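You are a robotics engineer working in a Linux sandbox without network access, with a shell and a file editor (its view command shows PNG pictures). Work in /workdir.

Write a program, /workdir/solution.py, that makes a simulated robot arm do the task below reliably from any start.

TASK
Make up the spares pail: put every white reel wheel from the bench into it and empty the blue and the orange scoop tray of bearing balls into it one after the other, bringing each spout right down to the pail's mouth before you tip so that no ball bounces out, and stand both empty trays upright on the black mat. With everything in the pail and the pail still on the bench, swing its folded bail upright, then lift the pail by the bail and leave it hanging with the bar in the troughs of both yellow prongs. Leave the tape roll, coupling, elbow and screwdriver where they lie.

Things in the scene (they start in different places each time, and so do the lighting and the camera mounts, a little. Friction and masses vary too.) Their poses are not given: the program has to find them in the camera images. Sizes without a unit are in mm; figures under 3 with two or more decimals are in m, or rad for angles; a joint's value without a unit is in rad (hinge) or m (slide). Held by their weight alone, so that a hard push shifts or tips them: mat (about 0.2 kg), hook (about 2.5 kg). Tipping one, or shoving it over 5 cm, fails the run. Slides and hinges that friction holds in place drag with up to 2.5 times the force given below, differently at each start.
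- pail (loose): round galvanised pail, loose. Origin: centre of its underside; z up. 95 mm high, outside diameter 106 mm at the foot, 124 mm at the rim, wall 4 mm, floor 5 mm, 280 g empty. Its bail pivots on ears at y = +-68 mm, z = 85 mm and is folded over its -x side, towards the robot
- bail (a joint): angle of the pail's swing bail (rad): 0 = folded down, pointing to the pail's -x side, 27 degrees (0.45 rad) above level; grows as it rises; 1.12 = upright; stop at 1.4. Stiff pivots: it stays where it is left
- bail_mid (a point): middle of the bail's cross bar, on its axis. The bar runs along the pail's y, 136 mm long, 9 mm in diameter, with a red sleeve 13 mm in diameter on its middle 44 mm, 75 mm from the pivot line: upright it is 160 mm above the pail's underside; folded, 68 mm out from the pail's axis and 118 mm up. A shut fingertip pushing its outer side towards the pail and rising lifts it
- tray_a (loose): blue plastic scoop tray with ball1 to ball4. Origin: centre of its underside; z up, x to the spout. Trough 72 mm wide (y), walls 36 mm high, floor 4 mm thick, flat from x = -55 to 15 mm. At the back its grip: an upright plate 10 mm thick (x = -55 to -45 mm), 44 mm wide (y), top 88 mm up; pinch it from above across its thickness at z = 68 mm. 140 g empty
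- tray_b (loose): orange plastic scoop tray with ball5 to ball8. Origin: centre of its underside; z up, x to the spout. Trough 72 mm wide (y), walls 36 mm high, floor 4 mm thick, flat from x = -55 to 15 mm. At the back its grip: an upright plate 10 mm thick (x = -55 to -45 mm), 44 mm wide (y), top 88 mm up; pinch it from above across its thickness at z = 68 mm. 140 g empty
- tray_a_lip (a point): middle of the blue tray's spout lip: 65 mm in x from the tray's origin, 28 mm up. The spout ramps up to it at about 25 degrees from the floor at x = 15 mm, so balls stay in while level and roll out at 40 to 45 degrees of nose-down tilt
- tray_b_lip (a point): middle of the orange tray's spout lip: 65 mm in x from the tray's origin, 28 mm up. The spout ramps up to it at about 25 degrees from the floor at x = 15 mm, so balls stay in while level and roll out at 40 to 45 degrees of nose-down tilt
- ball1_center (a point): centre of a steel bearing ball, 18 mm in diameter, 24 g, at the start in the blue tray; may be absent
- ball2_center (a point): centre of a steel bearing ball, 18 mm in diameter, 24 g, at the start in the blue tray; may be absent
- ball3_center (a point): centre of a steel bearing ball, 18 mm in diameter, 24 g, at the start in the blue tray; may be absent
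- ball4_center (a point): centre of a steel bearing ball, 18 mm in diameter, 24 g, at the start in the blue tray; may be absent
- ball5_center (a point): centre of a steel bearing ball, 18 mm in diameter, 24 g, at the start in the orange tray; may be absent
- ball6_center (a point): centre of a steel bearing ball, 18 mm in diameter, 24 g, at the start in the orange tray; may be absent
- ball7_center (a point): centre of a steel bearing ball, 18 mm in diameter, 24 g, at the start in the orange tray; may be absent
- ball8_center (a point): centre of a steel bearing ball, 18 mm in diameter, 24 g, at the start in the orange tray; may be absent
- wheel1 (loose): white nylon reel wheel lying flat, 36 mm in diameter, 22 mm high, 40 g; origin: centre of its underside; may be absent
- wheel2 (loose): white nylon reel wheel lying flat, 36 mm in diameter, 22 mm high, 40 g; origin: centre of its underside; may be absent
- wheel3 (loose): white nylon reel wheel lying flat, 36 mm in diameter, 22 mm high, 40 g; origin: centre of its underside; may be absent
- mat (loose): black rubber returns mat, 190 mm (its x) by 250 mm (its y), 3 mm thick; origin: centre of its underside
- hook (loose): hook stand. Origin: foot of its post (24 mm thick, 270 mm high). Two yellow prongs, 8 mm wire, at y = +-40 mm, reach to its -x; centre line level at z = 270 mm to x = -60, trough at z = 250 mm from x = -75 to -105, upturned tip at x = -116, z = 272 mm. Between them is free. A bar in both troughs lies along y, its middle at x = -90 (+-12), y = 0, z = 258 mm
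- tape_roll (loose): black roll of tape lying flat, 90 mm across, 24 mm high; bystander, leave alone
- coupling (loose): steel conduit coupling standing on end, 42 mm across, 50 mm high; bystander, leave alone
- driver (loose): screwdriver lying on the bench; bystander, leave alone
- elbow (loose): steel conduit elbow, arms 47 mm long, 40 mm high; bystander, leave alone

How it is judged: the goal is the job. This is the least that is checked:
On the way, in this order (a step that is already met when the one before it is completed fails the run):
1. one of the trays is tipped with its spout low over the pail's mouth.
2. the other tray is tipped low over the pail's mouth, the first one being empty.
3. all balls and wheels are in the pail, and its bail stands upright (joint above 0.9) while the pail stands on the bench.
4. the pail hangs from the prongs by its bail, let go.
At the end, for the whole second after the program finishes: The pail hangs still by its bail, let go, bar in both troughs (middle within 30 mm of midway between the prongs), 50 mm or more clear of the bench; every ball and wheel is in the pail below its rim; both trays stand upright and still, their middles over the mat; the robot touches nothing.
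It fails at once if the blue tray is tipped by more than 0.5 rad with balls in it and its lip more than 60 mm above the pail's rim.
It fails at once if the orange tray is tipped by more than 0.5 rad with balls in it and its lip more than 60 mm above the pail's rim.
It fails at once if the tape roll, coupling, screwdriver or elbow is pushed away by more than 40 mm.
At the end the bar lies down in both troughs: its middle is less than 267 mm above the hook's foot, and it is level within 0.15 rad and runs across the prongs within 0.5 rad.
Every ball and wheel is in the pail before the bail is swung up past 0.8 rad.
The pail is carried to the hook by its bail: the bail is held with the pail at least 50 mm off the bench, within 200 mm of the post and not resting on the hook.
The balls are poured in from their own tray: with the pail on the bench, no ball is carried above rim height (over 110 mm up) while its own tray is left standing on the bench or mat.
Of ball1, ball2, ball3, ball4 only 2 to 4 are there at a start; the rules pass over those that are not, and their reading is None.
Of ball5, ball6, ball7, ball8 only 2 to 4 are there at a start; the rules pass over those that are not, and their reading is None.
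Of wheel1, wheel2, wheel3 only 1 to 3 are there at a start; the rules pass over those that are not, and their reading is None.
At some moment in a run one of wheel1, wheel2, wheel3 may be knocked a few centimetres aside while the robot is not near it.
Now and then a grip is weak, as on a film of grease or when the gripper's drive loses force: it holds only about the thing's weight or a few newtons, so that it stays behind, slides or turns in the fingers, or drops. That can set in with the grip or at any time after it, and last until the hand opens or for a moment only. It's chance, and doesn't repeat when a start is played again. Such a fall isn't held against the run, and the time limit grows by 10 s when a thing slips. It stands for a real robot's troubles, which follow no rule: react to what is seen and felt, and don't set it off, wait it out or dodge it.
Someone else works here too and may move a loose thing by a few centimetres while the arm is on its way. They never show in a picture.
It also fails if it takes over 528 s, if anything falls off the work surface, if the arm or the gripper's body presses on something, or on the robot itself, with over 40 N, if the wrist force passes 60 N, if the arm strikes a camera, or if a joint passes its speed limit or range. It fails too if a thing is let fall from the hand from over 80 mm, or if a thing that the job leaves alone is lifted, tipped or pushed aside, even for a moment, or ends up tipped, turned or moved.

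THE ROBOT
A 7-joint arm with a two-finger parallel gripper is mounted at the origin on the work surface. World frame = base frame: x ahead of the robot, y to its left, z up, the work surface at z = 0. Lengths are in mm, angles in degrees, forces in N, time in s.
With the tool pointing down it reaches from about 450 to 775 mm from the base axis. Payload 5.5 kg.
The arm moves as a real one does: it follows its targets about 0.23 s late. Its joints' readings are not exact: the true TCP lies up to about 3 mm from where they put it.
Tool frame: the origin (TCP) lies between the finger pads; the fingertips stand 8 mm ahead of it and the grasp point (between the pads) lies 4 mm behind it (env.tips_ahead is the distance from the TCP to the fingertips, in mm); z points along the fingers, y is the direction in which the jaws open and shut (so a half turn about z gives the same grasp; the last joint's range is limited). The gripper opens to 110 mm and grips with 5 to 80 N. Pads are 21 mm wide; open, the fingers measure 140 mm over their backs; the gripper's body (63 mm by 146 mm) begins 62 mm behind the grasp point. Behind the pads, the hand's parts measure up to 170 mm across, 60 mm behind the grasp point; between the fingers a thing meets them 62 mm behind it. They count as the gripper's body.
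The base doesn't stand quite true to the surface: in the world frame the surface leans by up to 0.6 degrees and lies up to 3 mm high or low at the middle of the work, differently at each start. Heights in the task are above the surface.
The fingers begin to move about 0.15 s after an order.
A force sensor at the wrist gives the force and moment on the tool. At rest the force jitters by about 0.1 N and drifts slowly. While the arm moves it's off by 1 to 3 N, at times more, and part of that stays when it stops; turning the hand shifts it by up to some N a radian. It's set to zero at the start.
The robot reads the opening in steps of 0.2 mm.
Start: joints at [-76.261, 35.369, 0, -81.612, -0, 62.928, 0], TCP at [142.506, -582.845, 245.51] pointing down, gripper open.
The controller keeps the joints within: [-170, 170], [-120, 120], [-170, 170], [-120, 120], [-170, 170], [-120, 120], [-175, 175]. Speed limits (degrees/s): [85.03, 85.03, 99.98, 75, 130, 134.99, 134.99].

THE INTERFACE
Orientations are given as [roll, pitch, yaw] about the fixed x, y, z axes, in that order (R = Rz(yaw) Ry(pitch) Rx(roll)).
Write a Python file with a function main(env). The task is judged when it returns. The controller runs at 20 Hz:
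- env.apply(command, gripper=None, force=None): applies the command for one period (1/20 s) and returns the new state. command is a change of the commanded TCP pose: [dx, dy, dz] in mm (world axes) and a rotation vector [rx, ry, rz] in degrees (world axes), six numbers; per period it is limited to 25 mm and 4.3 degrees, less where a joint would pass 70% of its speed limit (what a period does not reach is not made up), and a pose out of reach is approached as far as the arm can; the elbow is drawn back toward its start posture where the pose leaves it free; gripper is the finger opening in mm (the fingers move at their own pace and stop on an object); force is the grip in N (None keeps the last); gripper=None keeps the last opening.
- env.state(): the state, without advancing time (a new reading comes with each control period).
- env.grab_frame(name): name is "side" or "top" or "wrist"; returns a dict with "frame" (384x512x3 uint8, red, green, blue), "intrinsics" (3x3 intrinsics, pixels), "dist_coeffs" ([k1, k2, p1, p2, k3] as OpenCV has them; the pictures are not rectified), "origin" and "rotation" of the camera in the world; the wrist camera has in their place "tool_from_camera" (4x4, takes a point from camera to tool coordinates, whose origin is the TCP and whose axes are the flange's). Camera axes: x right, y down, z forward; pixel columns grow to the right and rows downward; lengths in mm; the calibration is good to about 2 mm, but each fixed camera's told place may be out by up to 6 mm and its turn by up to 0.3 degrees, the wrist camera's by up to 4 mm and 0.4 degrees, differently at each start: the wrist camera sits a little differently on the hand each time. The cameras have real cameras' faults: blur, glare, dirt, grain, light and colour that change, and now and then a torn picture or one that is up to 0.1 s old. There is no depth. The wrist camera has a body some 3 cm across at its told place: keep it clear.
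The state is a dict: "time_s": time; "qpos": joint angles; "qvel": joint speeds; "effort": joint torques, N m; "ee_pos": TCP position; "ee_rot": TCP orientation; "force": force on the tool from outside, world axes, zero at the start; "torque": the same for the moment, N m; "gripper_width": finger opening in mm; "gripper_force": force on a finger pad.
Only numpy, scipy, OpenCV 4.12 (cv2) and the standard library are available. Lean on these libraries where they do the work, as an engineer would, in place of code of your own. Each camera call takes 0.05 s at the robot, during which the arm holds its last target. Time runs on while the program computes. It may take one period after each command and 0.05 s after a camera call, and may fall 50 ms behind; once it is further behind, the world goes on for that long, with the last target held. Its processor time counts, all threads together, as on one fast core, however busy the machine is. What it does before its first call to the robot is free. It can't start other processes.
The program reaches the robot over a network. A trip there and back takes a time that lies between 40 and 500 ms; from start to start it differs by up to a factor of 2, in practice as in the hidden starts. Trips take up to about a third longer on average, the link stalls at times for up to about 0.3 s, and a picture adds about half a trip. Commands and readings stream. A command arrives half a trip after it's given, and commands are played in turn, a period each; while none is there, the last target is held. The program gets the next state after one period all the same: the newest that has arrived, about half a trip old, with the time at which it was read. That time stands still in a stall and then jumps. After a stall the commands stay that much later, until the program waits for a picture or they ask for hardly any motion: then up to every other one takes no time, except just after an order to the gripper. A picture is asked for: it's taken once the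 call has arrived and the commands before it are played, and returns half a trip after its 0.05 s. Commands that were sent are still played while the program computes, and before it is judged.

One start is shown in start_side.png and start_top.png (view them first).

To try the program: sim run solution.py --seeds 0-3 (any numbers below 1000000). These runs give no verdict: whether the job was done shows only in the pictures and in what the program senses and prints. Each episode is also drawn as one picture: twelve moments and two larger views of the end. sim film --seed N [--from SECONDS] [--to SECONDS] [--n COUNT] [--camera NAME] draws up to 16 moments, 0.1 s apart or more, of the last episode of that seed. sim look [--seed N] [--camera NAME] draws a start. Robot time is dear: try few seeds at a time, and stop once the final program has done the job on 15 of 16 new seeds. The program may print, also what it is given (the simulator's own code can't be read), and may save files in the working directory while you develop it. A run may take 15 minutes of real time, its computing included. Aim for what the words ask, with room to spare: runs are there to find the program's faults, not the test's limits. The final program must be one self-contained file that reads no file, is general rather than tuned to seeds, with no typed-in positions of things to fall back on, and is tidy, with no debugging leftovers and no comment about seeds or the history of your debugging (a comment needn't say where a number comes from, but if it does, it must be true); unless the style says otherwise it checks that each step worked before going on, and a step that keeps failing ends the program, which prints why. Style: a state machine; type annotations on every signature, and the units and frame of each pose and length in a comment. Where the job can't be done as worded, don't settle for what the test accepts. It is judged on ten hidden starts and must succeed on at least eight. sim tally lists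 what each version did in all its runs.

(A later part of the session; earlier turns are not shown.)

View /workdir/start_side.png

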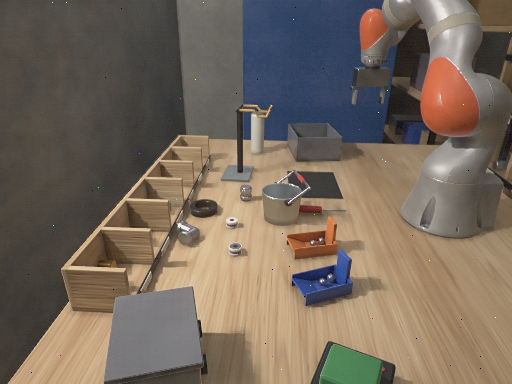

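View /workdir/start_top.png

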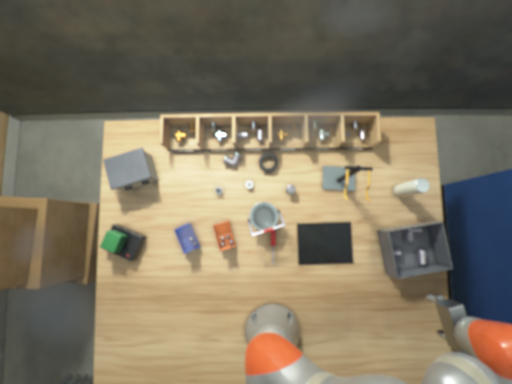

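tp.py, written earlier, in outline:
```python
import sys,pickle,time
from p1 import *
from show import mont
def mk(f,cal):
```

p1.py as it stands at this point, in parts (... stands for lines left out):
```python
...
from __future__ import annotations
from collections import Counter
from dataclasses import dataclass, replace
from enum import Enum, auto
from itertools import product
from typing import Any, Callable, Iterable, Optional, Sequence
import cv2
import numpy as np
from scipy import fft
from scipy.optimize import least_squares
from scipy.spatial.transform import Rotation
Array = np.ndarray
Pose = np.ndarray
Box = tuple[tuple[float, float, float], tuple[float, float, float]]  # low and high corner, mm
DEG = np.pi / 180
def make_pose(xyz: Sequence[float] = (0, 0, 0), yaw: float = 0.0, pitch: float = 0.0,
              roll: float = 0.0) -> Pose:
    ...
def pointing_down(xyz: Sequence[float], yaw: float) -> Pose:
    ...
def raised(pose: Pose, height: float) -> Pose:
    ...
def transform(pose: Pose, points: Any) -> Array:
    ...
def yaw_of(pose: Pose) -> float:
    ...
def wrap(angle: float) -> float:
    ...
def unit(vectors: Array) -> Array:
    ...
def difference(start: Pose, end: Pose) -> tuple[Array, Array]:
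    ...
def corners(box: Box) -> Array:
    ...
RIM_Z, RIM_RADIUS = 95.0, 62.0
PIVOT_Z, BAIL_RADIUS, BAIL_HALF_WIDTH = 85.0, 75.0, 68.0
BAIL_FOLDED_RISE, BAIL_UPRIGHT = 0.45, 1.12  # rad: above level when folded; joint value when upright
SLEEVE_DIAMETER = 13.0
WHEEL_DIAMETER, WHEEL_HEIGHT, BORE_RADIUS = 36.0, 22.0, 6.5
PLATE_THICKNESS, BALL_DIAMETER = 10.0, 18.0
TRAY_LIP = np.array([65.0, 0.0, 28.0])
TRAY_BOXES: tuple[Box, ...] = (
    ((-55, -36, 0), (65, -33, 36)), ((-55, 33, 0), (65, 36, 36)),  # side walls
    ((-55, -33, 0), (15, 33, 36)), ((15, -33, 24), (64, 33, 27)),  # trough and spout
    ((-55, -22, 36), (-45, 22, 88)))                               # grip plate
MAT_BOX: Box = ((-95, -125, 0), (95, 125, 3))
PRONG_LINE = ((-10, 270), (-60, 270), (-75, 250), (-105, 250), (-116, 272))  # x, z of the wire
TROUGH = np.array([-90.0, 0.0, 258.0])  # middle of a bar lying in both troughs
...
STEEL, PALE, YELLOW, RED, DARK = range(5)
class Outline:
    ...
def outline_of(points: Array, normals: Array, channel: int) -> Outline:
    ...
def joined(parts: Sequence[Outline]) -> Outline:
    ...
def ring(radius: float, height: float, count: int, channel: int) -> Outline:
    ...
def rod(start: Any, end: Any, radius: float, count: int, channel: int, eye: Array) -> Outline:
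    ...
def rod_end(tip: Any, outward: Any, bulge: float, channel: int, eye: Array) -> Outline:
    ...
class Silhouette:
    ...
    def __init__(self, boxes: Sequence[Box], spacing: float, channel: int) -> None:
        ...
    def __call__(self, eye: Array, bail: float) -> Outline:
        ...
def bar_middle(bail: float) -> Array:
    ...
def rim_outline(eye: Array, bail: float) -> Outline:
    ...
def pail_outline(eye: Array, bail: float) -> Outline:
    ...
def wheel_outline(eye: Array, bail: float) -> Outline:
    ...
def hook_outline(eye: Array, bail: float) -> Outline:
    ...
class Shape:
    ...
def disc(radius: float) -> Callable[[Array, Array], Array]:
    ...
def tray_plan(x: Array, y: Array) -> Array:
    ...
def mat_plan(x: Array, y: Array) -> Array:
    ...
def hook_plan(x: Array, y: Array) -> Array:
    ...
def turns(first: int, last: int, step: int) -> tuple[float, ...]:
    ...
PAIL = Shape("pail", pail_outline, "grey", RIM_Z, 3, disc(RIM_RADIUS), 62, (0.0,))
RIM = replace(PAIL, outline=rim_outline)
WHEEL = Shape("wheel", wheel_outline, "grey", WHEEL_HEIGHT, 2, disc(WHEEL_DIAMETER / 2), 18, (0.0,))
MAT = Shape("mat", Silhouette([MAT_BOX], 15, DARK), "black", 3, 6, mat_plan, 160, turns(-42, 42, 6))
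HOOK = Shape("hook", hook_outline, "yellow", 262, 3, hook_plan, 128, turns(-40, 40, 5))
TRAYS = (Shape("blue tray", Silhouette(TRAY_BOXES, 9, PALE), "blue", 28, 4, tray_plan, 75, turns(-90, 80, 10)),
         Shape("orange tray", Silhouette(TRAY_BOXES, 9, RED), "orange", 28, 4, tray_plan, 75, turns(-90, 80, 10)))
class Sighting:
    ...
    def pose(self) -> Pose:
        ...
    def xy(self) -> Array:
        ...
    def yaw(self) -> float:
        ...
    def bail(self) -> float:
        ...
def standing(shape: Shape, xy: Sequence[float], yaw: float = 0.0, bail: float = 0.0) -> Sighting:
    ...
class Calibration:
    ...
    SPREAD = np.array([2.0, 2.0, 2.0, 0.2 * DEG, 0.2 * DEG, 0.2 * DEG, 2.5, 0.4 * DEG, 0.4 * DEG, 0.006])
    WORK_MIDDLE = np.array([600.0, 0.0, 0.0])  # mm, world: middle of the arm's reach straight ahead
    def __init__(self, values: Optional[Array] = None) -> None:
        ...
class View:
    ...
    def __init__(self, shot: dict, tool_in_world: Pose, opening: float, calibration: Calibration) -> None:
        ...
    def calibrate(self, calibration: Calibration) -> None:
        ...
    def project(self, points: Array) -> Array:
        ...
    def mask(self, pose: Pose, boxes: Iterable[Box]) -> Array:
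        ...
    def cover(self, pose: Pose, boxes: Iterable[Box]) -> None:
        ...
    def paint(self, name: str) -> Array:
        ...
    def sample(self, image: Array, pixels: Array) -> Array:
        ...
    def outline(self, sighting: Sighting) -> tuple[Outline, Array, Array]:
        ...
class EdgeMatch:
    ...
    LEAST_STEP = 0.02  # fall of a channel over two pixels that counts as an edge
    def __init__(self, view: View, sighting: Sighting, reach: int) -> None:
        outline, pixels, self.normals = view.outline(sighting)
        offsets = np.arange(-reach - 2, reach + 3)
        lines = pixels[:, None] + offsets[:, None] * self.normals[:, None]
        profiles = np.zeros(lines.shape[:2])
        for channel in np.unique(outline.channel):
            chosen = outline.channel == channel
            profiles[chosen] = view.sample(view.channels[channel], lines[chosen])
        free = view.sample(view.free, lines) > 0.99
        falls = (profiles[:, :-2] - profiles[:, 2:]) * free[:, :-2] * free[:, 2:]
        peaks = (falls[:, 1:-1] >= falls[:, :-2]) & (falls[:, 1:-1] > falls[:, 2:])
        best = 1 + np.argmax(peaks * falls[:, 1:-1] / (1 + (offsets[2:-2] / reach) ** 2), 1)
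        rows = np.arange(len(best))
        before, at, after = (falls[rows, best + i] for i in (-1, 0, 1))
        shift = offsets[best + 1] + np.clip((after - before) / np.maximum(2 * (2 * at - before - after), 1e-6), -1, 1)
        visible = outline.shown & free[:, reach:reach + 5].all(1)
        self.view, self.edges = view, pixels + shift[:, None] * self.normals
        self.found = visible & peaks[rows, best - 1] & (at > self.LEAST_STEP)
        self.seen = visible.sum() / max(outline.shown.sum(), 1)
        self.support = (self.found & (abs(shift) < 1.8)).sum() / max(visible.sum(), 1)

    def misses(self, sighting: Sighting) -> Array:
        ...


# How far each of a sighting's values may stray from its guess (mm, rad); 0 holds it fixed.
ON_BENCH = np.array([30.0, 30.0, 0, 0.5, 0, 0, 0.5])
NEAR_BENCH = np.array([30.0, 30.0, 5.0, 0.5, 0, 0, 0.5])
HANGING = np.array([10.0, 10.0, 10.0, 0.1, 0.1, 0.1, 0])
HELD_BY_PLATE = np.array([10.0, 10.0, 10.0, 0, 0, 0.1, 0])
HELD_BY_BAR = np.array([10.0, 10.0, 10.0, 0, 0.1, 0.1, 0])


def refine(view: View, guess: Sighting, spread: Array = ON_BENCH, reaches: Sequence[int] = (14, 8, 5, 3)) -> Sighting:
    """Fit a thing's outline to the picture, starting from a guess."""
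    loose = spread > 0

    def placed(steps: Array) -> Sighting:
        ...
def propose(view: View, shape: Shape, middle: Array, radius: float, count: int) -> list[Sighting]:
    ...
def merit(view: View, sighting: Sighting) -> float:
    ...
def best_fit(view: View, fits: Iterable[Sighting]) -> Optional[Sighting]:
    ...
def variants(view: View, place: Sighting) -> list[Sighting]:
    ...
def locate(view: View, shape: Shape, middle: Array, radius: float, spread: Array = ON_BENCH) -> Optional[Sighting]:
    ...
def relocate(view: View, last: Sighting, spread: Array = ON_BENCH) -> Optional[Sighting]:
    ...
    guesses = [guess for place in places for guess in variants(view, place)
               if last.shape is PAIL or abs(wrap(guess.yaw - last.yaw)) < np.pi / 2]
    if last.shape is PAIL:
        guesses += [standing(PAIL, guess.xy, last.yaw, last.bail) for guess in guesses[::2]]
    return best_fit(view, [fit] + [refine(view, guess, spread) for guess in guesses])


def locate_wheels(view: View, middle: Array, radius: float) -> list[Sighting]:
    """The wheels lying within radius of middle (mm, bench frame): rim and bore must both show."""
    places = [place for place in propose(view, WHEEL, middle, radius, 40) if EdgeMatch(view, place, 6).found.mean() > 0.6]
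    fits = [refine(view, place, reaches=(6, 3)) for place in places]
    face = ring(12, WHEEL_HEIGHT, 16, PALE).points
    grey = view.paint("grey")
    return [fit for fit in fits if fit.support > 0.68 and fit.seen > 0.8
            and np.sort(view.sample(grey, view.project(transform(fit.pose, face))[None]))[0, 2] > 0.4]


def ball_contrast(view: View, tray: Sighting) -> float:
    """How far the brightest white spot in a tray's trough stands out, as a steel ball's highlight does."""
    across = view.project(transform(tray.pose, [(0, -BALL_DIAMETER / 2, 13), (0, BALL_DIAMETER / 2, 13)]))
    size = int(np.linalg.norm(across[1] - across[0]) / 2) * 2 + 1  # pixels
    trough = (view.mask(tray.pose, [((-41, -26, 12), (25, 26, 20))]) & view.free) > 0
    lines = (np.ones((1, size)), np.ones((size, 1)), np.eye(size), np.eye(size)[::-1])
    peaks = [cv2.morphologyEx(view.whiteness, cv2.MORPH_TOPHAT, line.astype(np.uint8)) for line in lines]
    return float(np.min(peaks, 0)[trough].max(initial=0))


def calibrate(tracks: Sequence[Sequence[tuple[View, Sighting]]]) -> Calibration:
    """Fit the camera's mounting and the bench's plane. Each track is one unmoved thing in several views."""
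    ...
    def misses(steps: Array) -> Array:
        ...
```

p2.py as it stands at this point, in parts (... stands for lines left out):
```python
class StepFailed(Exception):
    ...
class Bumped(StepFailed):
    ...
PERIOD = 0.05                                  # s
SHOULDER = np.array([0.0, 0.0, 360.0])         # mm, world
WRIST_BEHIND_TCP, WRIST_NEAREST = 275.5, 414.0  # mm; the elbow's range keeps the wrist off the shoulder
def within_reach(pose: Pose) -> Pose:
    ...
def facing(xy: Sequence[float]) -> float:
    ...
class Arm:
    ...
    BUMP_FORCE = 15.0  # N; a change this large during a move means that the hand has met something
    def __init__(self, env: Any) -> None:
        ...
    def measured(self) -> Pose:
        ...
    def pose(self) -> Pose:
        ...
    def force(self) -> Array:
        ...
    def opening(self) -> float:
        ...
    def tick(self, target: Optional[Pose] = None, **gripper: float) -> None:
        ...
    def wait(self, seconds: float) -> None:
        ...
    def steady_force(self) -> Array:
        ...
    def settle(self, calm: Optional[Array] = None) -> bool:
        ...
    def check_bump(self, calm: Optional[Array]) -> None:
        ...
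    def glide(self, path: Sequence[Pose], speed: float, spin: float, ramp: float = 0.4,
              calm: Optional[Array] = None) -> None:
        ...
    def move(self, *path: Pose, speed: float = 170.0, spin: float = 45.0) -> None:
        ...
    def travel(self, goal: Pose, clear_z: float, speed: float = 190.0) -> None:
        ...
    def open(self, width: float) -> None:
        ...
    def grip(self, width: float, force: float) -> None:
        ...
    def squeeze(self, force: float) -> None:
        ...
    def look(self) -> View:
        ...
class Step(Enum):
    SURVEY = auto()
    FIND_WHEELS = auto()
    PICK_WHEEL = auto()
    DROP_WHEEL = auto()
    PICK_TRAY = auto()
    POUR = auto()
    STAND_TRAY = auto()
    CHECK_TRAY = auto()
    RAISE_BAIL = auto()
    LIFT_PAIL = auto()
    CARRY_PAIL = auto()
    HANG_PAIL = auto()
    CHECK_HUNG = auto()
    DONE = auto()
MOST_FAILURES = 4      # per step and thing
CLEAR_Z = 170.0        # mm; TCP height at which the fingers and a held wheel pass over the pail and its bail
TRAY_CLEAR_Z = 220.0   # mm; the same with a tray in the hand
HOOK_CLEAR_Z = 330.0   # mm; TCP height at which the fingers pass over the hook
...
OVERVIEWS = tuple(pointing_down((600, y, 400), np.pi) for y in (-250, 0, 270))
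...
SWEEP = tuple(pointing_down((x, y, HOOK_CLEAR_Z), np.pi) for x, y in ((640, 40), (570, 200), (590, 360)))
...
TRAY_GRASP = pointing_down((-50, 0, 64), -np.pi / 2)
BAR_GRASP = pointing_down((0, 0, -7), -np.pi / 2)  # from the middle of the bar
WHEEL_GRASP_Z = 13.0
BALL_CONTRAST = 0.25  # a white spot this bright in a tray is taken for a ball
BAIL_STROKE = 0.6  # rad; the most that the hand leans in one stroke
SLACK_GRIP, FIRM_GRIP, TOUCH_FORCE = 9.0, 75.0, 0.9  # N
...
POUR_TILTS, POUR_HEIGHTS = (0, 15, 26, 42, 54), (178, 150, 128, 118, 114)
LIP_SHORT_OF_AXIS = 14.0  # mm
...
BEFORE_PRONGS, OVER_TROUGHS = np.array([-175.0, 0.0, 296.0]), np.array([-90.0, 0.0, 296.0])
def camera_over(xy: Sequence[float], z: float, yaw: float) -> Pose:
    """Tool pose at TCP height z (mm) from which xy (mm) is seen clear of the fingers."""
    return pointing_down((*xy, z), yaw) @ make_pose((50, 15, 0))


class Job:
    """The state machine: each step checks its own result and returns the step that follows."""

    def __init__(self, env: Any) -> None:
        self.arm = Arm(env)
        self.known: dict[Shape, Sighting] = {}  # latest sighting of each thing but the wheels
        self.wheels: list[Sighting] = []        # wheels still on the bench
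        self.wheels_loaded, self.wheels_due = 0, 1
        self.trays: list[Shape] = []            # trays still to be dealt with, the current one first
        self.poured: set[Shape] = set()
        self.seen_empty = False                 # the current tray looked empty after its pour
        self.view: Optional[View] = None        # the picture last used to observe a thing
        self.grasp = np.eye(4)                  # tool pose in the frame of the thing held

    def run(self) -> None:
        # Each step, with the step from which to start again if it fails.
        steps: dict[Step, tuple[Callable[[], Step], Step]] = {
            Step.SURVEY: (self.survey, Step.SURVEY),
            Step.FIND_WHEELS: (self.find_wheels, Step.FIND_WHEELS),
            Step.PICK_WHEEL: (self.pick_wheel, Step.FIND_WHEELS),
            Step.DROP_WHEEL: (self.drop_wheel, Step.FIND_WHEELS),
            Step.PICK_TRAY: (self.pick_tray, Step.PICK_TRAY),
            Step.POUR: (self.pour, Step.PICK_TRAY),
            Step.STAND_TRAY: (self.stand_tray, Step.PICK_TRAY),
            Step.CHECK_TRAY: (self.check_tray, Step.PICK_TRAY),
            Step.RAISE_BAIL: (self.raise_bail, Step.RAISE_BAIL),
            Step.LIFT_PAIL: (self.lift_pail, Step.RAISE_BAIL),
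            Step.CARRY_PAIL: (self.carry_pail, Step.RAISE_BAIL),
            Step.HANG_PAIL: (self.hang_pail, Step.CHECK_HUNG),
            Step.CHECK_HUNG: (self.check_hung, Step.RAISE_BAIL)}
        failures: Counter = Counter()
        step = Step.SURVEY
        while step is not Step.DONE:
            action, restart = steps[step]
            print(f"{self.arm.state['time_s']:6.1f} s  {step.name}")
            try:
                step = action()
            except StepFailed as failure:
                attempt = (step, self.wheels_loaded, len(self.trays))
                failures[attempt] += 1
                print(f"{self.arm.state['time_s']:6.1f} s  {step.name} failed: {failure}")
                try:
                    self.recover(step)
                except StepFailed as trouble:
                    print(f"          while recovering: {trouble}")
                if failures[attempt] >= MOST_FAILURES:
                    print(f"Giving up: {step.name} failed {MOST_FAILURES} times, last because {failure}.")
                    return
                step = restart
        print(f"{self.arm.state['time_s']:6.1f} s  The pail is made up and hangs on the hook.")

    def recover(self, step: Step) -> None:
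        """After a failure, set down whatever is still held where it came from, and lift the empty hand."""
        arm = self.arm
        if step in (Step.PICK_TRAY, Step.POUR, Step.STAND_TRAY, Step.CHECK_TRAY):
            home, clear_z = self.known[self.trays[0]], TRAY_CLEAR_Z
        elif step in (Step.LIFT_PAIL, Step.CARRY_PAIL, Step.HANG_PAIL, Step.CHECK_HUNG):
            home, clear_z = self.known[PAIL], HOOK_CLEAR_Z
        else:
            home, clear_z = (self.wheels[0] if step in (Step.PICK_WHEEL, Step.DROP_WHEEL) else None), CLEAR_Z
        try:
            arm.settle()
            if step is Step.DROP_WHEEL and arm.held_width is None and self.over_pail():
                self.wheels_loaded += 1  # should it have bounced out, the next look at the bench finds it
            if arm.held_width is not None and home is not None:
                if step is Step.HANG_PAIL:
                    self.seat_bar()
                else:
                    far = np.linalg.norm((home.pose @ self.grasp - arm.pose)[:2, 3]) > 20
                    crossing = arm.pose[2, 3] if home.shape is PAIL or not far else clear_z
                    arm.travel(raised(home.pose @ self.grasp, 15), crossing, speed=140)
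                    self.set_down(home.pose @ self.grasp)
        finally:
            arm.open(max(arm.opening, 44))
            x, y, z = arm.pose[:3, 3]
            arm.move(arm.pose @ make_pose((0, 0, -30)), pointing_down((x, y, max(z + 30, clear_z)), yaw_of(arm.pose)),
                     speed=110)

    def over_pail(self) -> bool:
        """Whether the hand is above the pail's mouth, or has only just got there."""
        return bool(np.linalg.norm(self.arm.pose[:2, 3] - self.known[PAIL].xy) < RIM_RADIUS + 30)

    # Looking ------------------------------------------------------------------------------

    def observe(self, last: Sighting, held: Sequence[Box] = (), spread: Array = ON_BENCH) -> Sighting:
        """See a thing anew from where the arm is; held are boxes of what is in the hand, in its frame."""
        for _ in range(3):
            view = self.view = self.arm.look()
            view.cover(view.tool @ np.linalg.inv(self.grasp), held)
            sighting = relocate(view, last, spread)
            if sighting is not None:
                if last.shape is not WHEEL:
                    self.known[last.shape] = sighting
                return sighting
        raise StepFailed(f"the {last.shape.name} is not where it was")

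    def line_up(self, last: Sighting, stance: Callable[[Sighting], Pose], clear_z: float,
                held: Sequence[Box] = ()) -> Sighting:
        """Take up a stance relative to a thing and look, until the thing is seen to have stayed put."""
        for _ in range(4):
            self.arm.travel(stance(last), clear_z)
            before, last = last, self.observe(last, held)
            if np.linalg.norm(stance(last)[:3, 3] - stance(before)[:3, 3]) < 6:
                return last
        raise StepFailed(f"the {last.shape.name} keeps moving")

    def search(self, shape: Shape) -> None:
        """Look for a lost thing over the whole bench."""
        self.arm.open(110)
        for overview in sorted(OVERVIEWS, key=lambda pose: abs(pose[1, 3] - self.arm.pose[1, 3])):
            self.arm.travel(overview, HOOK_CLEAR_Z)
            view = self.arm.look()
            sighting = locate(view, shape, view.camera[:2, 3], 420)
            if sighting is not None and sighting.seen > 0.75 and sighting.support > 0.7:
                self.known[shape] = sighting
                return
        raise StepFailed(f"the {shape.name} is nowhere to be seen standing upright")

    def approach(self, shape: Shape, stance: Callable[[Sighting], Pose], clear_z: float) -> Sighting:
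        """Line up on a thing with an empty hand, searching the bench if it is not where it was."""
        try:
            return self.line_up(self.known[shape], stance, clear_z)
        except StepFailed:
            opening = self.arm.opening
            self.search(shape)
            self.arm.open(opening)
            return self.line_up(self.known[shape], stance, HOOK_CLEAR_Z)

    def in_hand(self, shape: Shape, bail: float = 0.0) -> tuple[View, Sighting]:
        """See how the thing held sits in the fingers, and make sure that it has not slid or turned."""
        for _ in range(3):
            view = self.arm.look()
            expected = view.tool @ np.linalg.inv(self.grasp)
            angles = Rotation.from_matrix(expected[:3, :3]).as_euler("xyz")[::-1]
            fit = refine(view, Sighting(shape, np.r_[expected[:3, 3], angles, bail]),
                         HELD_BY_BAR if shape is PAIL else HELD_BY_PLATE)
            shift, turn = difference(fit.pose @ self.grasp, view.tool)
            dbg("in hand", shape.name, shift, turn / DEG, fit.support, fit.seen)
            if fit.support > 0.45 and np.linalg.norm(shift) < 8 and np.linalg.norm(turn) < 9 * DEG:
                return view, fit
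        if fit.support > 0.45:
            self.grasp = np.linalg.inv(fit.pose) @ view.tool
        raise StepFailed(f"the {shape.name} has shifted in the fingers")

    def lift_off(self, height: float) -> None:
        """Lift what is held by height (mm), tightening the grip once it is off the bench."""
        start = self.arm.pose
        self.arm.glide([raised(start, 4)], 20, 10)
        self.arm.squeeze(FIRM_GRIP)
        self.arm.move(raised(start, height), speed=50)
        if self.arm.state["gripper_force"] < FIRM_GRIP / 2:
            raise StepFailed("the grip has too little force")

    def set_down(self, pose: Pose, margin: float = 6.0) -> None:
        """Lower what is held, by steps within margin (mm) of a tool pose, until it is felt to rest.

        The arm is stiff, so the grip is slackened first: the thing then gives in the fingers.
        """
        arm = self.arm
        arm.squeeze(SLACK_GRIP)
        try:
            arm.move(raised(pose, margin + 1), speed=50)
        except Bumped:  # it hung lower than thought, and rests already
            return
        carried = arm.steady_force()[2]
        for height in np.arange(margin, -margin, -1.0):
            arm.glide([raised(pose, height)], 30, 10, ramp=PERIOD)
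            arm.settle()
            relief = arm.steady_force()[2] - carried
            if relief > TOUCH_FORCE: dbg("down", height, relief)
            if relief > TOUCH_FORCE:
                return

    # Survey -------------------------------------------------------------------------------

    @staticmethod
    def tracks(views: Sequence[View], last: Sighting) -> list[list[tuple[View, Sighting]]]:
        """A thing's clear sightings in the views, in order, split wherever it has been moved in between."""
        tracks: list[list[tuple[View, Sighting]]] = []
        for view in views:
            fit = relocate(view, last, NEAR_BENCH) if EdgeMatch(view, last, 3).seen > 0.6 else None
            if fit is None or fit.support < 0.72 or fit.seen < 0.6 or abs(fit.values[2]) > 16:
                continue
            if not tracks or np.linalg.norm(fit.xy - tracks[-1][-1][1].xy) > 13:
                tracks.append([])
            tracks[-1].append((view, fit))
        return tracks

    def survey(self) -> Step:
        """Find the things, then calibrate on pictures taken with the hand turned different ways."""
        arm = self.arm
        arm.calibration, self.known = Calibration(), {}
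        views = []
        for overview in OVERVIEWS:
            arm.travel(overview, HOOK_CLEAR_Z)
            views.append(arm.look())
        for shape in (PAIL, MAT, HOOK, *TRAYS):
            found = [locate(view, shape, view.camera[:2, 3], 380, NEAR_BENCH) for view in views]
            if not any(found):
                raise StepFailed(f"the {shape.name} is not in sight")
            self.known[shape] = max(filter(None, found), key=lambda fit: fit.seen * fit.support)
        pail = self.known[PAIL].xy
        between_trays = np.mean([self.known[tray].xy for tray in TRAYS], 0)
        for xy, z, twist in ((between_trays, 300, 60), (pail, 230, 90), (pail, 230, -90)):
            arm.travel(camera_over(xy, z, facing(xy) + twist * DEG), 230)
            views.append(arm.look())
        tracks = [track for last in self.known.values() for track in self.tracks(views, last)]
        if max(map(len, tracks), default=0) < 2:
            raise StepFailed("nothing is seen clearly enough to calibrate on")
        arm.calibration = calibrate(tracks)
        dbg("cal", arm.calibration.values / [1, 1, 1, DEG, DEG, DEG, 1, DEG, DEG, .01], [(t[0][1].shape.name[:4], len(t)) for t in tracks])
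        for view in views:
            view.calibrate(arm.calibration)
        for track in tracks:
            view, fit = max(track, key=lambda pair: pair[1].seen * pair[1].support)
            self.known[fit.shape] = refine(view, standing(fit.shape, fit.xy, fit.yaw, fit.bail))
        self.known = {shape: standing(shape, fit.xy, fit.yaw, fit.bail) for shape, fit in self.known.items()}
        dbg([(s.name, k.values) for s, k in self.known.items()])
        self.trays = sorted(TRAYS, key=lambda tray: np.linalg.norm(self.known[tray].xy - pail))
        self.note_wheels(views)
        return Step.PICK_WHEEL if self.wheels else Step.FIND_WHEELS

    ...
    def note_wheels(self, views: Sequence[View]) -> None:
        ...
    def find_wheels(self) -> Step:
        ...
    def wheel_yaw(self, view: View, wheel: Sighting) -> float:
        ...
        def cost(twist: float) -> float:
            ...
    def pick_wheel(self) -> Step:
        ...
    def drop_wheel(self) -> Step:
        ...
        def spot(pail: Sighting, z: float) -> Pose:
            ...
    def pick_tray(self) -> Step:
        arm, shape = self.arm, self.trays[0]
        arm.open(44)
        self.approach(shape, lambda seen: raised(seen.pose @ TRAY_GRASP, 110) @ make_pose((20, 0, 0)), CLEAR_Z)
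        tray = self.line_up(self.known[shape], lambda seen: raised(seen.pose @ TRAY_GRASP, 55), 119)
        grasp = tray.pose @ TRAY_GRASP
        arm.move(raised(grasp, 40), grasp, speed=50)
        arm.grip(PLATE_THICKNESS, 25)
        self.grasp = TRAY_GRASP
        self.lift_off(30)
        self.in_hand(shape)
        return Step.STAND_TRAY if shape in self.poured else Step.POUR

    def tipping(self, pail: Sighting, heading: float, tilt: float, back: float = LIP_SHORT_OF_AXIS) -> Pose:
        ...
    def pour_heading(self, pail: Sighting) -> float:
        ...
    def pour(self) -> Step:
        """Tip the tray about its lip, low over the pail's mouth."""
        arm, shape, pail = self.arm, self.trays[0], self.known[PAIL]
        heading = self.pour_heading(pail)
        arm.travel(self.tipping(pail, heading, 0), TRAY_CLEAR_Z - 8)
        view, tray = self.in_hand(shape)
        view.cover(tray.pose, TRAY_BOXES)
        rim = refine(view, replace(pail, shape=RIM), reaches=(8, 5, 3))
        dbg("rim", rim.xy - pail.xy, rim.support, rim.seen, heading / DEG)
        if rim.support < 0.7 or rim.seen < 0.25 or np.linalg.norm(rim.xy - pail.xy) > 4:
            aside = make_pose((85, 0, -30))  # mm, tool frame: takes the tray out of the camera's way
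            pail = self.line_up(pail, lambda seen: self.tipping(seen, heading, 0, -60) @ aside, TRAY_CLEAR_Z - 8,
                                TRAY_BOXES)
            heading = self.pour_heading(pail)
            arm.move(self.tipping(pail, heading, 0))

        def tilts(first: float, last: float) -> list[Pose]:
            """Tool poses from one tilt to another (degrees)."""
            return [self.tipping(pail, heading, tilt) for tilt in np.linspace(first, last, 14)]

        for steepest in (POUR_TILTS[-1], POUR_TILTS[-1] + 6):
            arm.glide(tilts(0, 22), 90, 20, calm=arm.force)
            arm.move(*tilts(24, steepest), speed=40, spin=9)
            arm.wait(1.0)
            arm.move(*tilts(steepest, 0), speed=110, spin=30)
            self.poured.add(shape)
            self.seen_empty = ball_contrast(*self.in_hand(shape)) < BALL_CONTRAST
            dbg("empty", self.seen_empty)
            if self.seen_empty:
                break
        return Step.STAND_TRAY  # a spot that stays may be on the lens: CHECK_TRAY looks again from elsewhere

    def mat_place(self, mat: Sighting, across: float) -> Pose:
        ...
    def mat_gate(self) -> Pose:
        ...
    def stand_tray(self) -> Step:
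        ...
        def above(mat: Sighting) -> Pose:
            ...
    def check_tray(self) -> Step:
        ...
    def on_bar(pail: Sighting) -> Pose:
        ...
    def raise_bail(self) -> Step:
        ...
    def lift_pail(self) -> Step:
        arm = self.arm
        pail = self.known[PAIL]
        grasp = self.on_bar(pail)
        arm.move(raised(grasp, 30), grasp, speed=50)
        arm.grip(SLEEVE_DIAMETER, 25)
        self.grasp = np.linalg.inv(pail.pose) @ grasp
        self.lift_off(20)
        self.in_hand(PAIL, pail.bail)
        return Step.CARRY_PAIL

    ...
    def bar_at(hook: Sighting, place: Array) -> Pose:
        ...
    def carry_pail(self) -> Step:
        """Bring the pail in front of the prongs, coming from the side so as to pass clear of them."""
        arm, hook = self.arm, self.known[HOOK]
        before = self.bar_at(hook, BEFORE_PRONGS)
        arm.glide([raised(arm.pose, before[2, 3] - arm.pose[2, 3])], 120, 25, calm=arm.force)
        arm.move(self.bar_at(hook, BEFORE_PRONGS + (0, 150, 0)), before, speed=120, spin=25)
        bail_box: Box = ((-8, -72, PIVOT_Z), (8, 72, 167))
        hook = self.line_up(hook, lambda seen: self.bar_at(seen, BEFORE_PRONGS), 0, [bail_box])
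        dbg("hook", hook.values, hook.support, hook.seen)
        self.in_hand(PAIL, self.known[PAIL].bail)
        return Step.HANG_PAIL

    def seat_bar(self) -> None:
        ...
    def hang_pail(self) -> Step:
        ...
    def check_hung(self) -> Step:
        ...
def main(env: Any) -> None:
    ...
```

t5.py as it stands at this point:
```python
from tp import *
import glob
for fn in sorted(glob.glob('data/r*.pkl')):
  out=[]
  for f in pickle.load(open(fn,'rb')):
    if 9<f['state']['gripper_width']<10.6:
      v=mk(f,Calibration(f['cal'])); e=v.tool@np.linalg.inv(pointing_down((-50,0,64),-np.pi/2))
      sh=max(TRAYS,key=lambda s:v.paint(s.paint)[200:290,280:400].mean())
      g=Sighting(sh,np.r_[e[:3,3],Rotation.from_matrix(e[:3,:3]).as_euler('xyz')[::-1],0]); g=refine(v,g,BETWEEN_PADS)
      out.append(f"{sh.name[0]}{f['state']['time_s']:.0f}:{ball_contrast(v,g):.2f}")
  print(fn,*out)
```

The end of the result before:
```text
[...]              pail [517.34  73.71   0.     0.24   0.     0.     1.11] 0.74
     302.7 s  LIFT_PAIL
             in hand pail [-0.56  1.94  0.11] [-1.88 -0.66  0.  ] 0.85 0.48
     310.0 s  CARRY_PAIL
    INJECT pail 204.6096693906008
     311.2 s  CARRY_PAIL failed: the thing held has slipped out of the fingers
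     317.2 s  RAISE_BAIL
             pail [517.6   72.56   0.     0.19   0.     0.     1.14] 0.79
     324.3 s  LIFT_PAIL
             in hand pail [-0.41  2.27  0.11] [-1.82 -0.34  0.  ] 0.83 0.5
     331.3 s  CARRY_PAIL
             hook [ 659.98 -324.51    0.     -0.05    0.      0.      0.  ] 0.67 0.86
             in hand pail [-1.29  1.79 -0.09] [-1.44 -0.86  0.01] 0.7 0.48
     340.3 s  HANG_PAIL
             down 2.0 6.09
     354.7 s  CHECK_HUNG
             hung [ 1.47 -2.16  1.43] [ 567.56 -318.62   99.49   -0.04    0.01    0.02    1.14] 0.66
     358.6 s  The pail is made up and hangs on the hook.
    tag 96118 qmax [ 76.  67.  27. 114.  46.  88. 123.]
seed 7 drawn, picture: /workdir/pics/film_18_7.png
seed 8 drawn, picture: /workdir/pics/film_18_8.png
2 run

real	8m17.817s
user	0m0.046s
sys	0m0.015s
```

```bash
cd /workdir; cat > t9.py <<'E'
from tp import *
ims=[]
d=pickle.load(open('data/r74268.pkl','rb'))
for f in d[6:8]:
    v=mk(f,Calibration(f['cal'])); pr=propose(v,WHEEL,np.array([530,353.]),90,5); rs=[refine(v,p,reaches=(6,3)) for p in pr]
    print([(r.xy,round(r.support,2),r.seen) for r in rs]); ims.append(draw(f,v,rs[:1],2))
f=[f for f in pickle.load(open('data/r81707.pkl','rb')) if 11.5<f['state']['gripper_width']<14][-1]
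v=mk(f,Calibration(f['cal'])); G=make_pose(bar_middle(1.12))@pointing_down((0,0,-7),-np.pi/2); e=v.tool@np.linalg.inv(G)
g=refine(v,Sighting(PAIL,np.r_[e[:3,3],Rotation.from_matrix(e[:3,:3]).as_euler('xyz')[::-1],1.12]),HELD_BY_BAR); ims.append(draw(f,v,[g],2))
f=[f for f in pickle.load(open('data/r96118.pkl','rb')) if 11.5<f['state']['gripper_width']<14][-2]
v=mk(f,Calibration(f['cal'])); ims.append(draw(f,v,[refine(v,standing(HOOK,(660,-324.5),-.05))],2))
cv2.imwrite('m.png',mont(ims,2))
E
python3 t9.py
```

View /workdir/m.png

```text
[(array([530.35, 353.32]), np.float64(1.0), np.float64(1.0))]
[(array([536.93, 353.1 ]), np.float64(0.28), np.float64(1.0)), (array([460.4 , 333.52]), np.float64(0.14), np.float64(0.875))]
```

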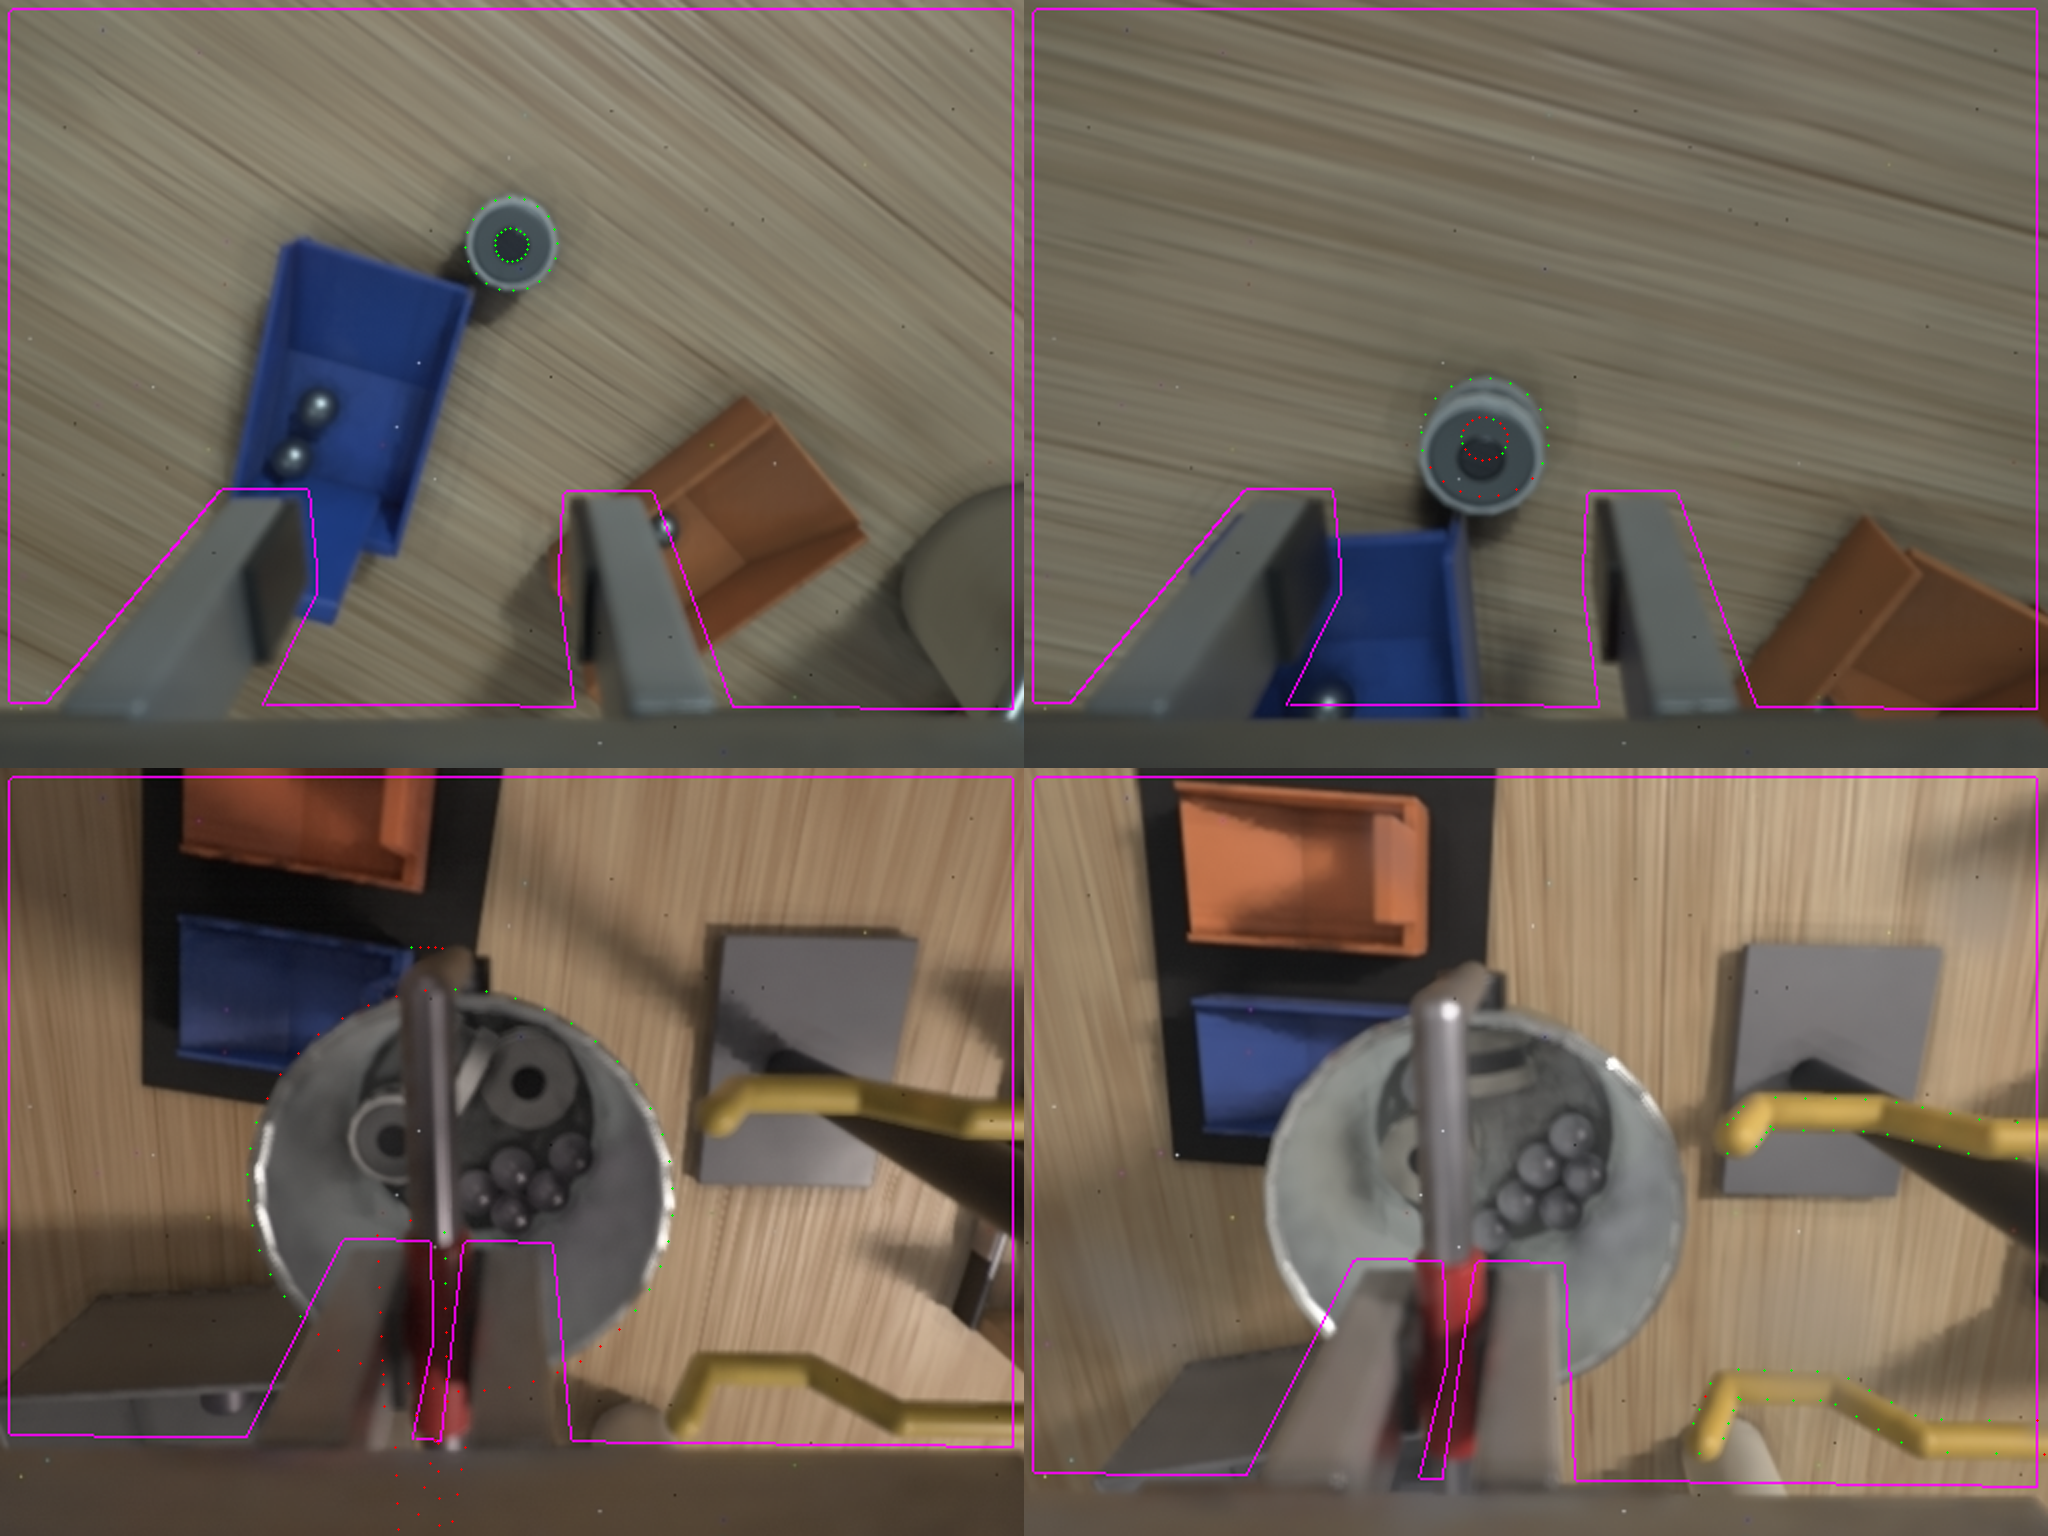

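```bash
cd /workdir; python3 - <<'E'
def rep(a,b):
    global s
    assert a in s, a
    s=s.replace(a,b)
s=open('p1.py').read()
a=s.index("def locate_wheels"); b=s.index("def ball_contrast")
s=s[:a]+'''def locate_wheels(view: View, middle: Array, radius: float) -> list[Sighting]:
    """The wheels lying within radius of middle (mm, bench frame): rim, bore and a pale face must all show."""
    grey, face, wheels = view.paint("grey"), ring(12, WHEEL_HEIGHT, 16, PALE).points, []
    for place in propose(view, WHEEL, middle, radius, 40):
        # Seen at a slant, the lower flange draws the proposal toward the camera.
        slant = (place.xy - view.camera[:2, 3]) / (view.camera[2, 3] - WHEEL_HEIGHT)
        guesses = [standing(WHEEL, place.xy + slant * depth) for depth in (0, 7, 14)]  # mm
        fits = [refine(view, guess, reaches=(6, 3)) for guess in guesses
                if EdgeMatch(view, guess, 6).found.mean() > 0.7]
        fit = max(fits, key=lambda fit: fit.support, default=None)
        if (fit is not None and fit.support > 0.68 and fit.seen > 0.8
                and np.percentile(view.sample(grey, view.project(transform(fit.pose, face))[None]), 15) > 0.4):
            wheels.append(fit)
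    return wheels


'''+s[b:]
rep("""        self.support = (self.found & (abs(shift) < 1.8)).sum()""","""        pixels_per_mm = view.intrinsics[0, 0] / np.linalg.norm(transform(sighting.pose, outline.points)
                                                               - view.camera[:3, 3], axis=1)
        self.support = (self.found & (abs(shift) < np.maximum(1.8, 1.3 * pixels_per_mm))).sum()""")
rep("\nHELD_BY_BAR = np.array([10.0, 10.0, 10.0, 0, 0.1, 0.1, 0])","")
open('p1.py','w').write(s)
s=open('p2.py').read()
a=s.index("    def in_hand"); b=s.index("    def lift_off")
s=s[:a]+'''    def tray_in_hand(self) -> tuple[View, Sighting]:
        """See how the tray sits in the fingers, and make sure that it has not slid or turned."""
        shape = self.trays[0]
        for _ in range(3):
            view = self.arm.look()
            expected = view.tool @ np.linalg.inv(self.grasp)
            angles = Rotation.from_matrix(expected[:3, :3]).as_euler("xyz")[::-1]
            fit = refine(view, Sighting(shape, np.r_[expected[:3, 3], angles, 0]), HELD_BY_PLATE)
            shift, turn = difference(fit.pose @ self.grasp, view.tool)
            dbg("in hand", shape.name, shift, turn / DEG, fit.support, fit.seen)
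            if fit.support > 0.5 and np.linalg.norm(shift) < 8 and np.linalg.norm(turn) < 9 * DEG:
                return view, fit
        if fit.support > 0.5:
            self.grasp = np.linalg.inv(fit.pose) @ view.tool
        raise StepFailed(f"the {shape.name} has shifted in the fingers")

'''+s[b:]
s=s.replace("self.in_hand(shape)","self.tray_in_hand()")
rep("        self.in_hand(PAIL, self.known[PAIL].bail)\n","")
rep("""        arm.grip(SLEEVE_DIAMETER, 25)
""","""        empty = arm.steady_force()[2]
        arm.grip(SLEEVE_DIAMETER, 25)
""")
rep("""        self.in_hand(PAIL, pail.bail)
""","""        weight = empty - arm.steady_force()[2]
        dbg("weight", weight)
        if weight < 1.5:
            raise StepFailed("the pail's weight is not felt on the hand")
""")
rep("def tracks(views: Sequence[View], last: Sighting) ->","def tracks(views: Sequence[View], last: Sighting, jump: float) ->")
rep("split wherever it has been moved in between.","split wherever it has moved by jump (mm).")
rep(".xy) > 13:",".xy) > jump:")
a=s.index("        tracks = [track for last"); b=s.index("        for track in tracks:")
s=s[:a]+'''        for jump in (13, 6):  # a first calibration lets smaller moves be told from camera errors
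            tracks = [track for last in self.known.values() for track in self.tracks(views, last, jump)]
            if max(map(len, tracks), default=0) < 2:
                raise StepFailed("nothing is seen clearly enough to calibrate on")
            arm.calibration = calibrate(tracks)
            dbg("cal", arm.calibration.values / [1, 1, 1, DEG, DEG, DEG, 1, DEG, DEG, .01], [(t[0][1].shape.name[:4], len(t)) for t in tracks])
            for view in views:
                view.calibrate(arm.calibration)
'''+s[b:]
open('p2.py','w').write(s)
E
cat > t10.py <<'E'
import glob,pickle,time,sys
src=open('p1.py').read()+open('p2.py').read()
exec(src)
np.set_printoptions(precision=2,suppress=True,linewidth=200)
def dbg(*a):
    if a[0] in('cal','wheels'): print('   ',*a)
def mk(f,cal):
    s=f['state']; return View(f,make_pose(s['ee_pos'],*(np.array(s['ee_rot'])[::-1]*DEG)),s['gripper_width'],cal)
class FakeArm:
    def __init__(s,d): s.d=iter(d); s.calibration=Calibration()
    def travel(s,*a): pass
    def look(s): return mk(next(s.d),s.calibration)
for fn in sorted(glob.glob('data/r*.pkl')):
    d=pickle.load(open(fn,'rb')); print(fn)
    j=Job.__new__(Job); j.arm=FakeArm(d); t=time.process_time(); j.survey(); print('    cpu',round(time.process_time()-t,1))
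    out=[]
    for f in d:
        if abs(f['state']['gripper_width']-60)<2 and f['state']['ee_pos'][2]<90:
            p=np.array(f['state']['ee_pos'][:2]); r=relocate(mk(f,Calibration(f['cal'])),standing(WHEEL,p)); out.append(None if r is None else ((r.xy-p).round(1).tolist(),float(round(r.support,2))))
    print('    close',out)
E
OMP_NUM_THREADS=1 python3 t10.py
```

```text
data/r23278.pkl
    cal [-4.    1.08  2.07 -0.39  0.44  0.14  2.23 -0.12  0.2  -0.33] [('pail', 4), ('mat', 2), ('hook', 1), ('blue', 1), ('blue', 1), ('oran', 3)]
    cal [-3.98  1.05  1.94 -0.4   0.44  0.14  2.09 -0.06  0.26 -0.25] [('pail', 4), ('mat', 2), ('hook', 1), ('blue', 1), ('oran', 3)]
    wheels [array([589.47, 364.31])]
    cpu 15.2
    close [([0.4, -0.2], 0.98)]
data/r3377.pkl
    cal [-4.63 -0.65  0.54 -0.34  0.66  0.1   1.21 -0.04  0.56 -0.27] [('pail', 4), ('mat', 2), ('hook', 1), ('blue', 4), ('oran', 2)]
    cal [-4.66 -0.69  0.51 -0.35  0.66  0.1   1.16 -0.04  0.56 -0.24] [('pail', 4), ('mat', 2), ('hook', 1), ('blue', 4), ('oran', 2)]
    wheels [array([591.87, 341.68]), array([633.82, 208.85]), array([680.49,  99.67])]
    cpu 22.3
    close [([0.1, 0.2], 1.0), ([-0.0, 0.2], 1.0), ([-0.2, 0.4], 0.98)]
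data/r38438.pkl
    cal [-3.04 -0.76 -1.26 -0.71  0.22  0.02 -1.4  -0.19  0.47 -0.59] [('pail', 5), ('mat', 2), ('hook', 1), ('blue', 2), ('oran', 3)]
    cal [-3.04 -0.78 -1.26 -0.71  0.22  0.02 -1.39 -0.18  0.47 -0.59] [('pail', 5), ('mat', 2), ('hook', 1), ('blue', 2), ('oran', 3)]
    wheels [array([604.28, 328.65]), array([627.86, 232.9 ])]
    cpu 21.0
    close [([0.1, 0.0], 1.0), ([0.0, 0.2], 0.95)]
data/r74268.pkl
    cal [-1.16  1.41  0.41 -0.37  0.22  0.16  0.03 -0.38  0.63 -0.18] [('pail', 4), ('mat', 2), ('hook', 1), ('blue', 2), ('oran', 4)]
    cal [-1.14  1.4   0.41 -0.37  0.22  0.16  0.03 -0.36  0.63 -0.18] [('pail', 4), ('mat', 2), ('hook', 1), ('blue', 2), ('oran', 4)]
    wheels [array([530.8 , 354.27]), array([587.75, 335.19])]
    cpu 22.9
    close [([1.1, 0.1], 0.98), ([1.1, 0.1], 0.98), ([1.1, 0.1], 0.98), ([1.1, 0.2], 0.98), ([1.2, 0.1], 0.98), ([1.1, 0.1], 0.98), ([1.1, 0.1], 0.98), ([1.1, 0.0], 1.0), ([1.1, 0.0], 0.98), ([1.0, 0.2], 0.95), ([1.0, 0.1], 0.98), ([1.0, 0.1], 0.98)]
data/r80339.pkl
    cal [-2.83  3.01 -0.11 -0.16  0.36  0.21 -1.08  0.35  0.12 -0.52] [('pail', 4), ('mat', 2), ('hook', 1), ('blue', 4), ('oran', 2)]
    cal [-2.83  3.06 -0.09 -0.15  0.35  0.22 -1.05  0.36  0.11 -0.54] [('pail', 4), ('mat', 2), ('hook', 1), ('blue', 4), ('oran', 2)]
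    wheels [array([616.51, 214.83])]
    cpu 23.7
    close [([-0.8, -0.3], 1.0), ([-0.9, -0.3], 1.0)]
data/r80635.pkl
    cal [-3.06  2.54 -0.17 -0.45  0.45  0.16 -1.13 -0.15  0.35 -0.61] [('pail', 2), ('pail', 2), ('mat', 2), ('hook', 1), ('blue', 4), ('oran', 2)]
    cal [-3.18  2.94 -0.06 -0.48  0.5   0.24 -0.97 -0.29  0.26 -0.69] [('pail', 2), ('pail', 2), ('mat', 2), ('hook', 1), ('blue', 3), ('blue', 1), ('oran', 2)]
    wheels [array([593.84, 342.07]), array([629.3, 209.4])]
    cpu 22.5
    close [([0.7, 0.3], 1.0), ([0.7, 0.1], 0.95)]
data/r81707.pkl
    cal [-4.17  4.43 -0.6  -0.73  0.44 -0.05 -2.44 -0.24  0.54 -0.28] [('pail', 4), ('mat', 2), ('hook', 1), ('blue', 2), ('oran', 2)]
    cal [-3.8   4.96 -0.34 -0.64  0.35  0.02 -1.71 -0.27  0.44 -0.68] [('pail', 4), ('mat', 2), ('hook', 1), ('blue', 1), ('blue', 1), ('blue', 1), ('oran', 2)]
    wheels [array([598.19, 316.78]), array([618.32, 208.49]), array([661.67, 116.63])]
    cpu 18.9
    close [([0.2, 0.2], 1.0), ([0.2, 0.3], 0.98), ([-0.0, 0.4], 1.0), ([0.0, 0.3], 1.0)]
data/r87286.pkl
    cal [-0.41 -0.11 -0.67 -0.4   0.46  0.11 -0.95 -0.1   0.08  0.04] [('pail', 4), ('mat', 2), ('hook', 1), ('blue', 2), ('oran', 3)]
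    cal [-0.33 -0.09 -0.67 -0.42  0.44  0.12 -0.96 -0.11  0.08  0.06] [('pail', 4), ('mat', 2), ('hook', 1), ('blue', 2), ('oran', 3)]
    wheels [array([668.69,  84.61])]
    cpu 16.7
    close [([0.0, -0.4], 1.0)]
data/r96118.pkl
    cal [-0.96  0.11 -0.34 -0.79  0.18 -0.04 -0.56 -0.    0.21 -0.09] [('pail', 4), ('mat', 2), ('hook', 1), ('blue', 4), ('oran', 2)]
    cal [-0.99  0.11 -0.33 -0.79  0.19 -0.03 -0.54 -0.01  0.22 -0.09] [('pail', 4), ('mat', 2), ('hook', 1), ('blue', 4), ('oran', 2)]
    wheels [array([657.29, 275.75]), array([651.44, 199.22]), array([678.91,  84.8 ])]
    cpu 14.6
    close [([0.4, -0.2], 0.92), ([0.3, -0.3], 0.98), ([0.1, -0.2], 0.98)]
```

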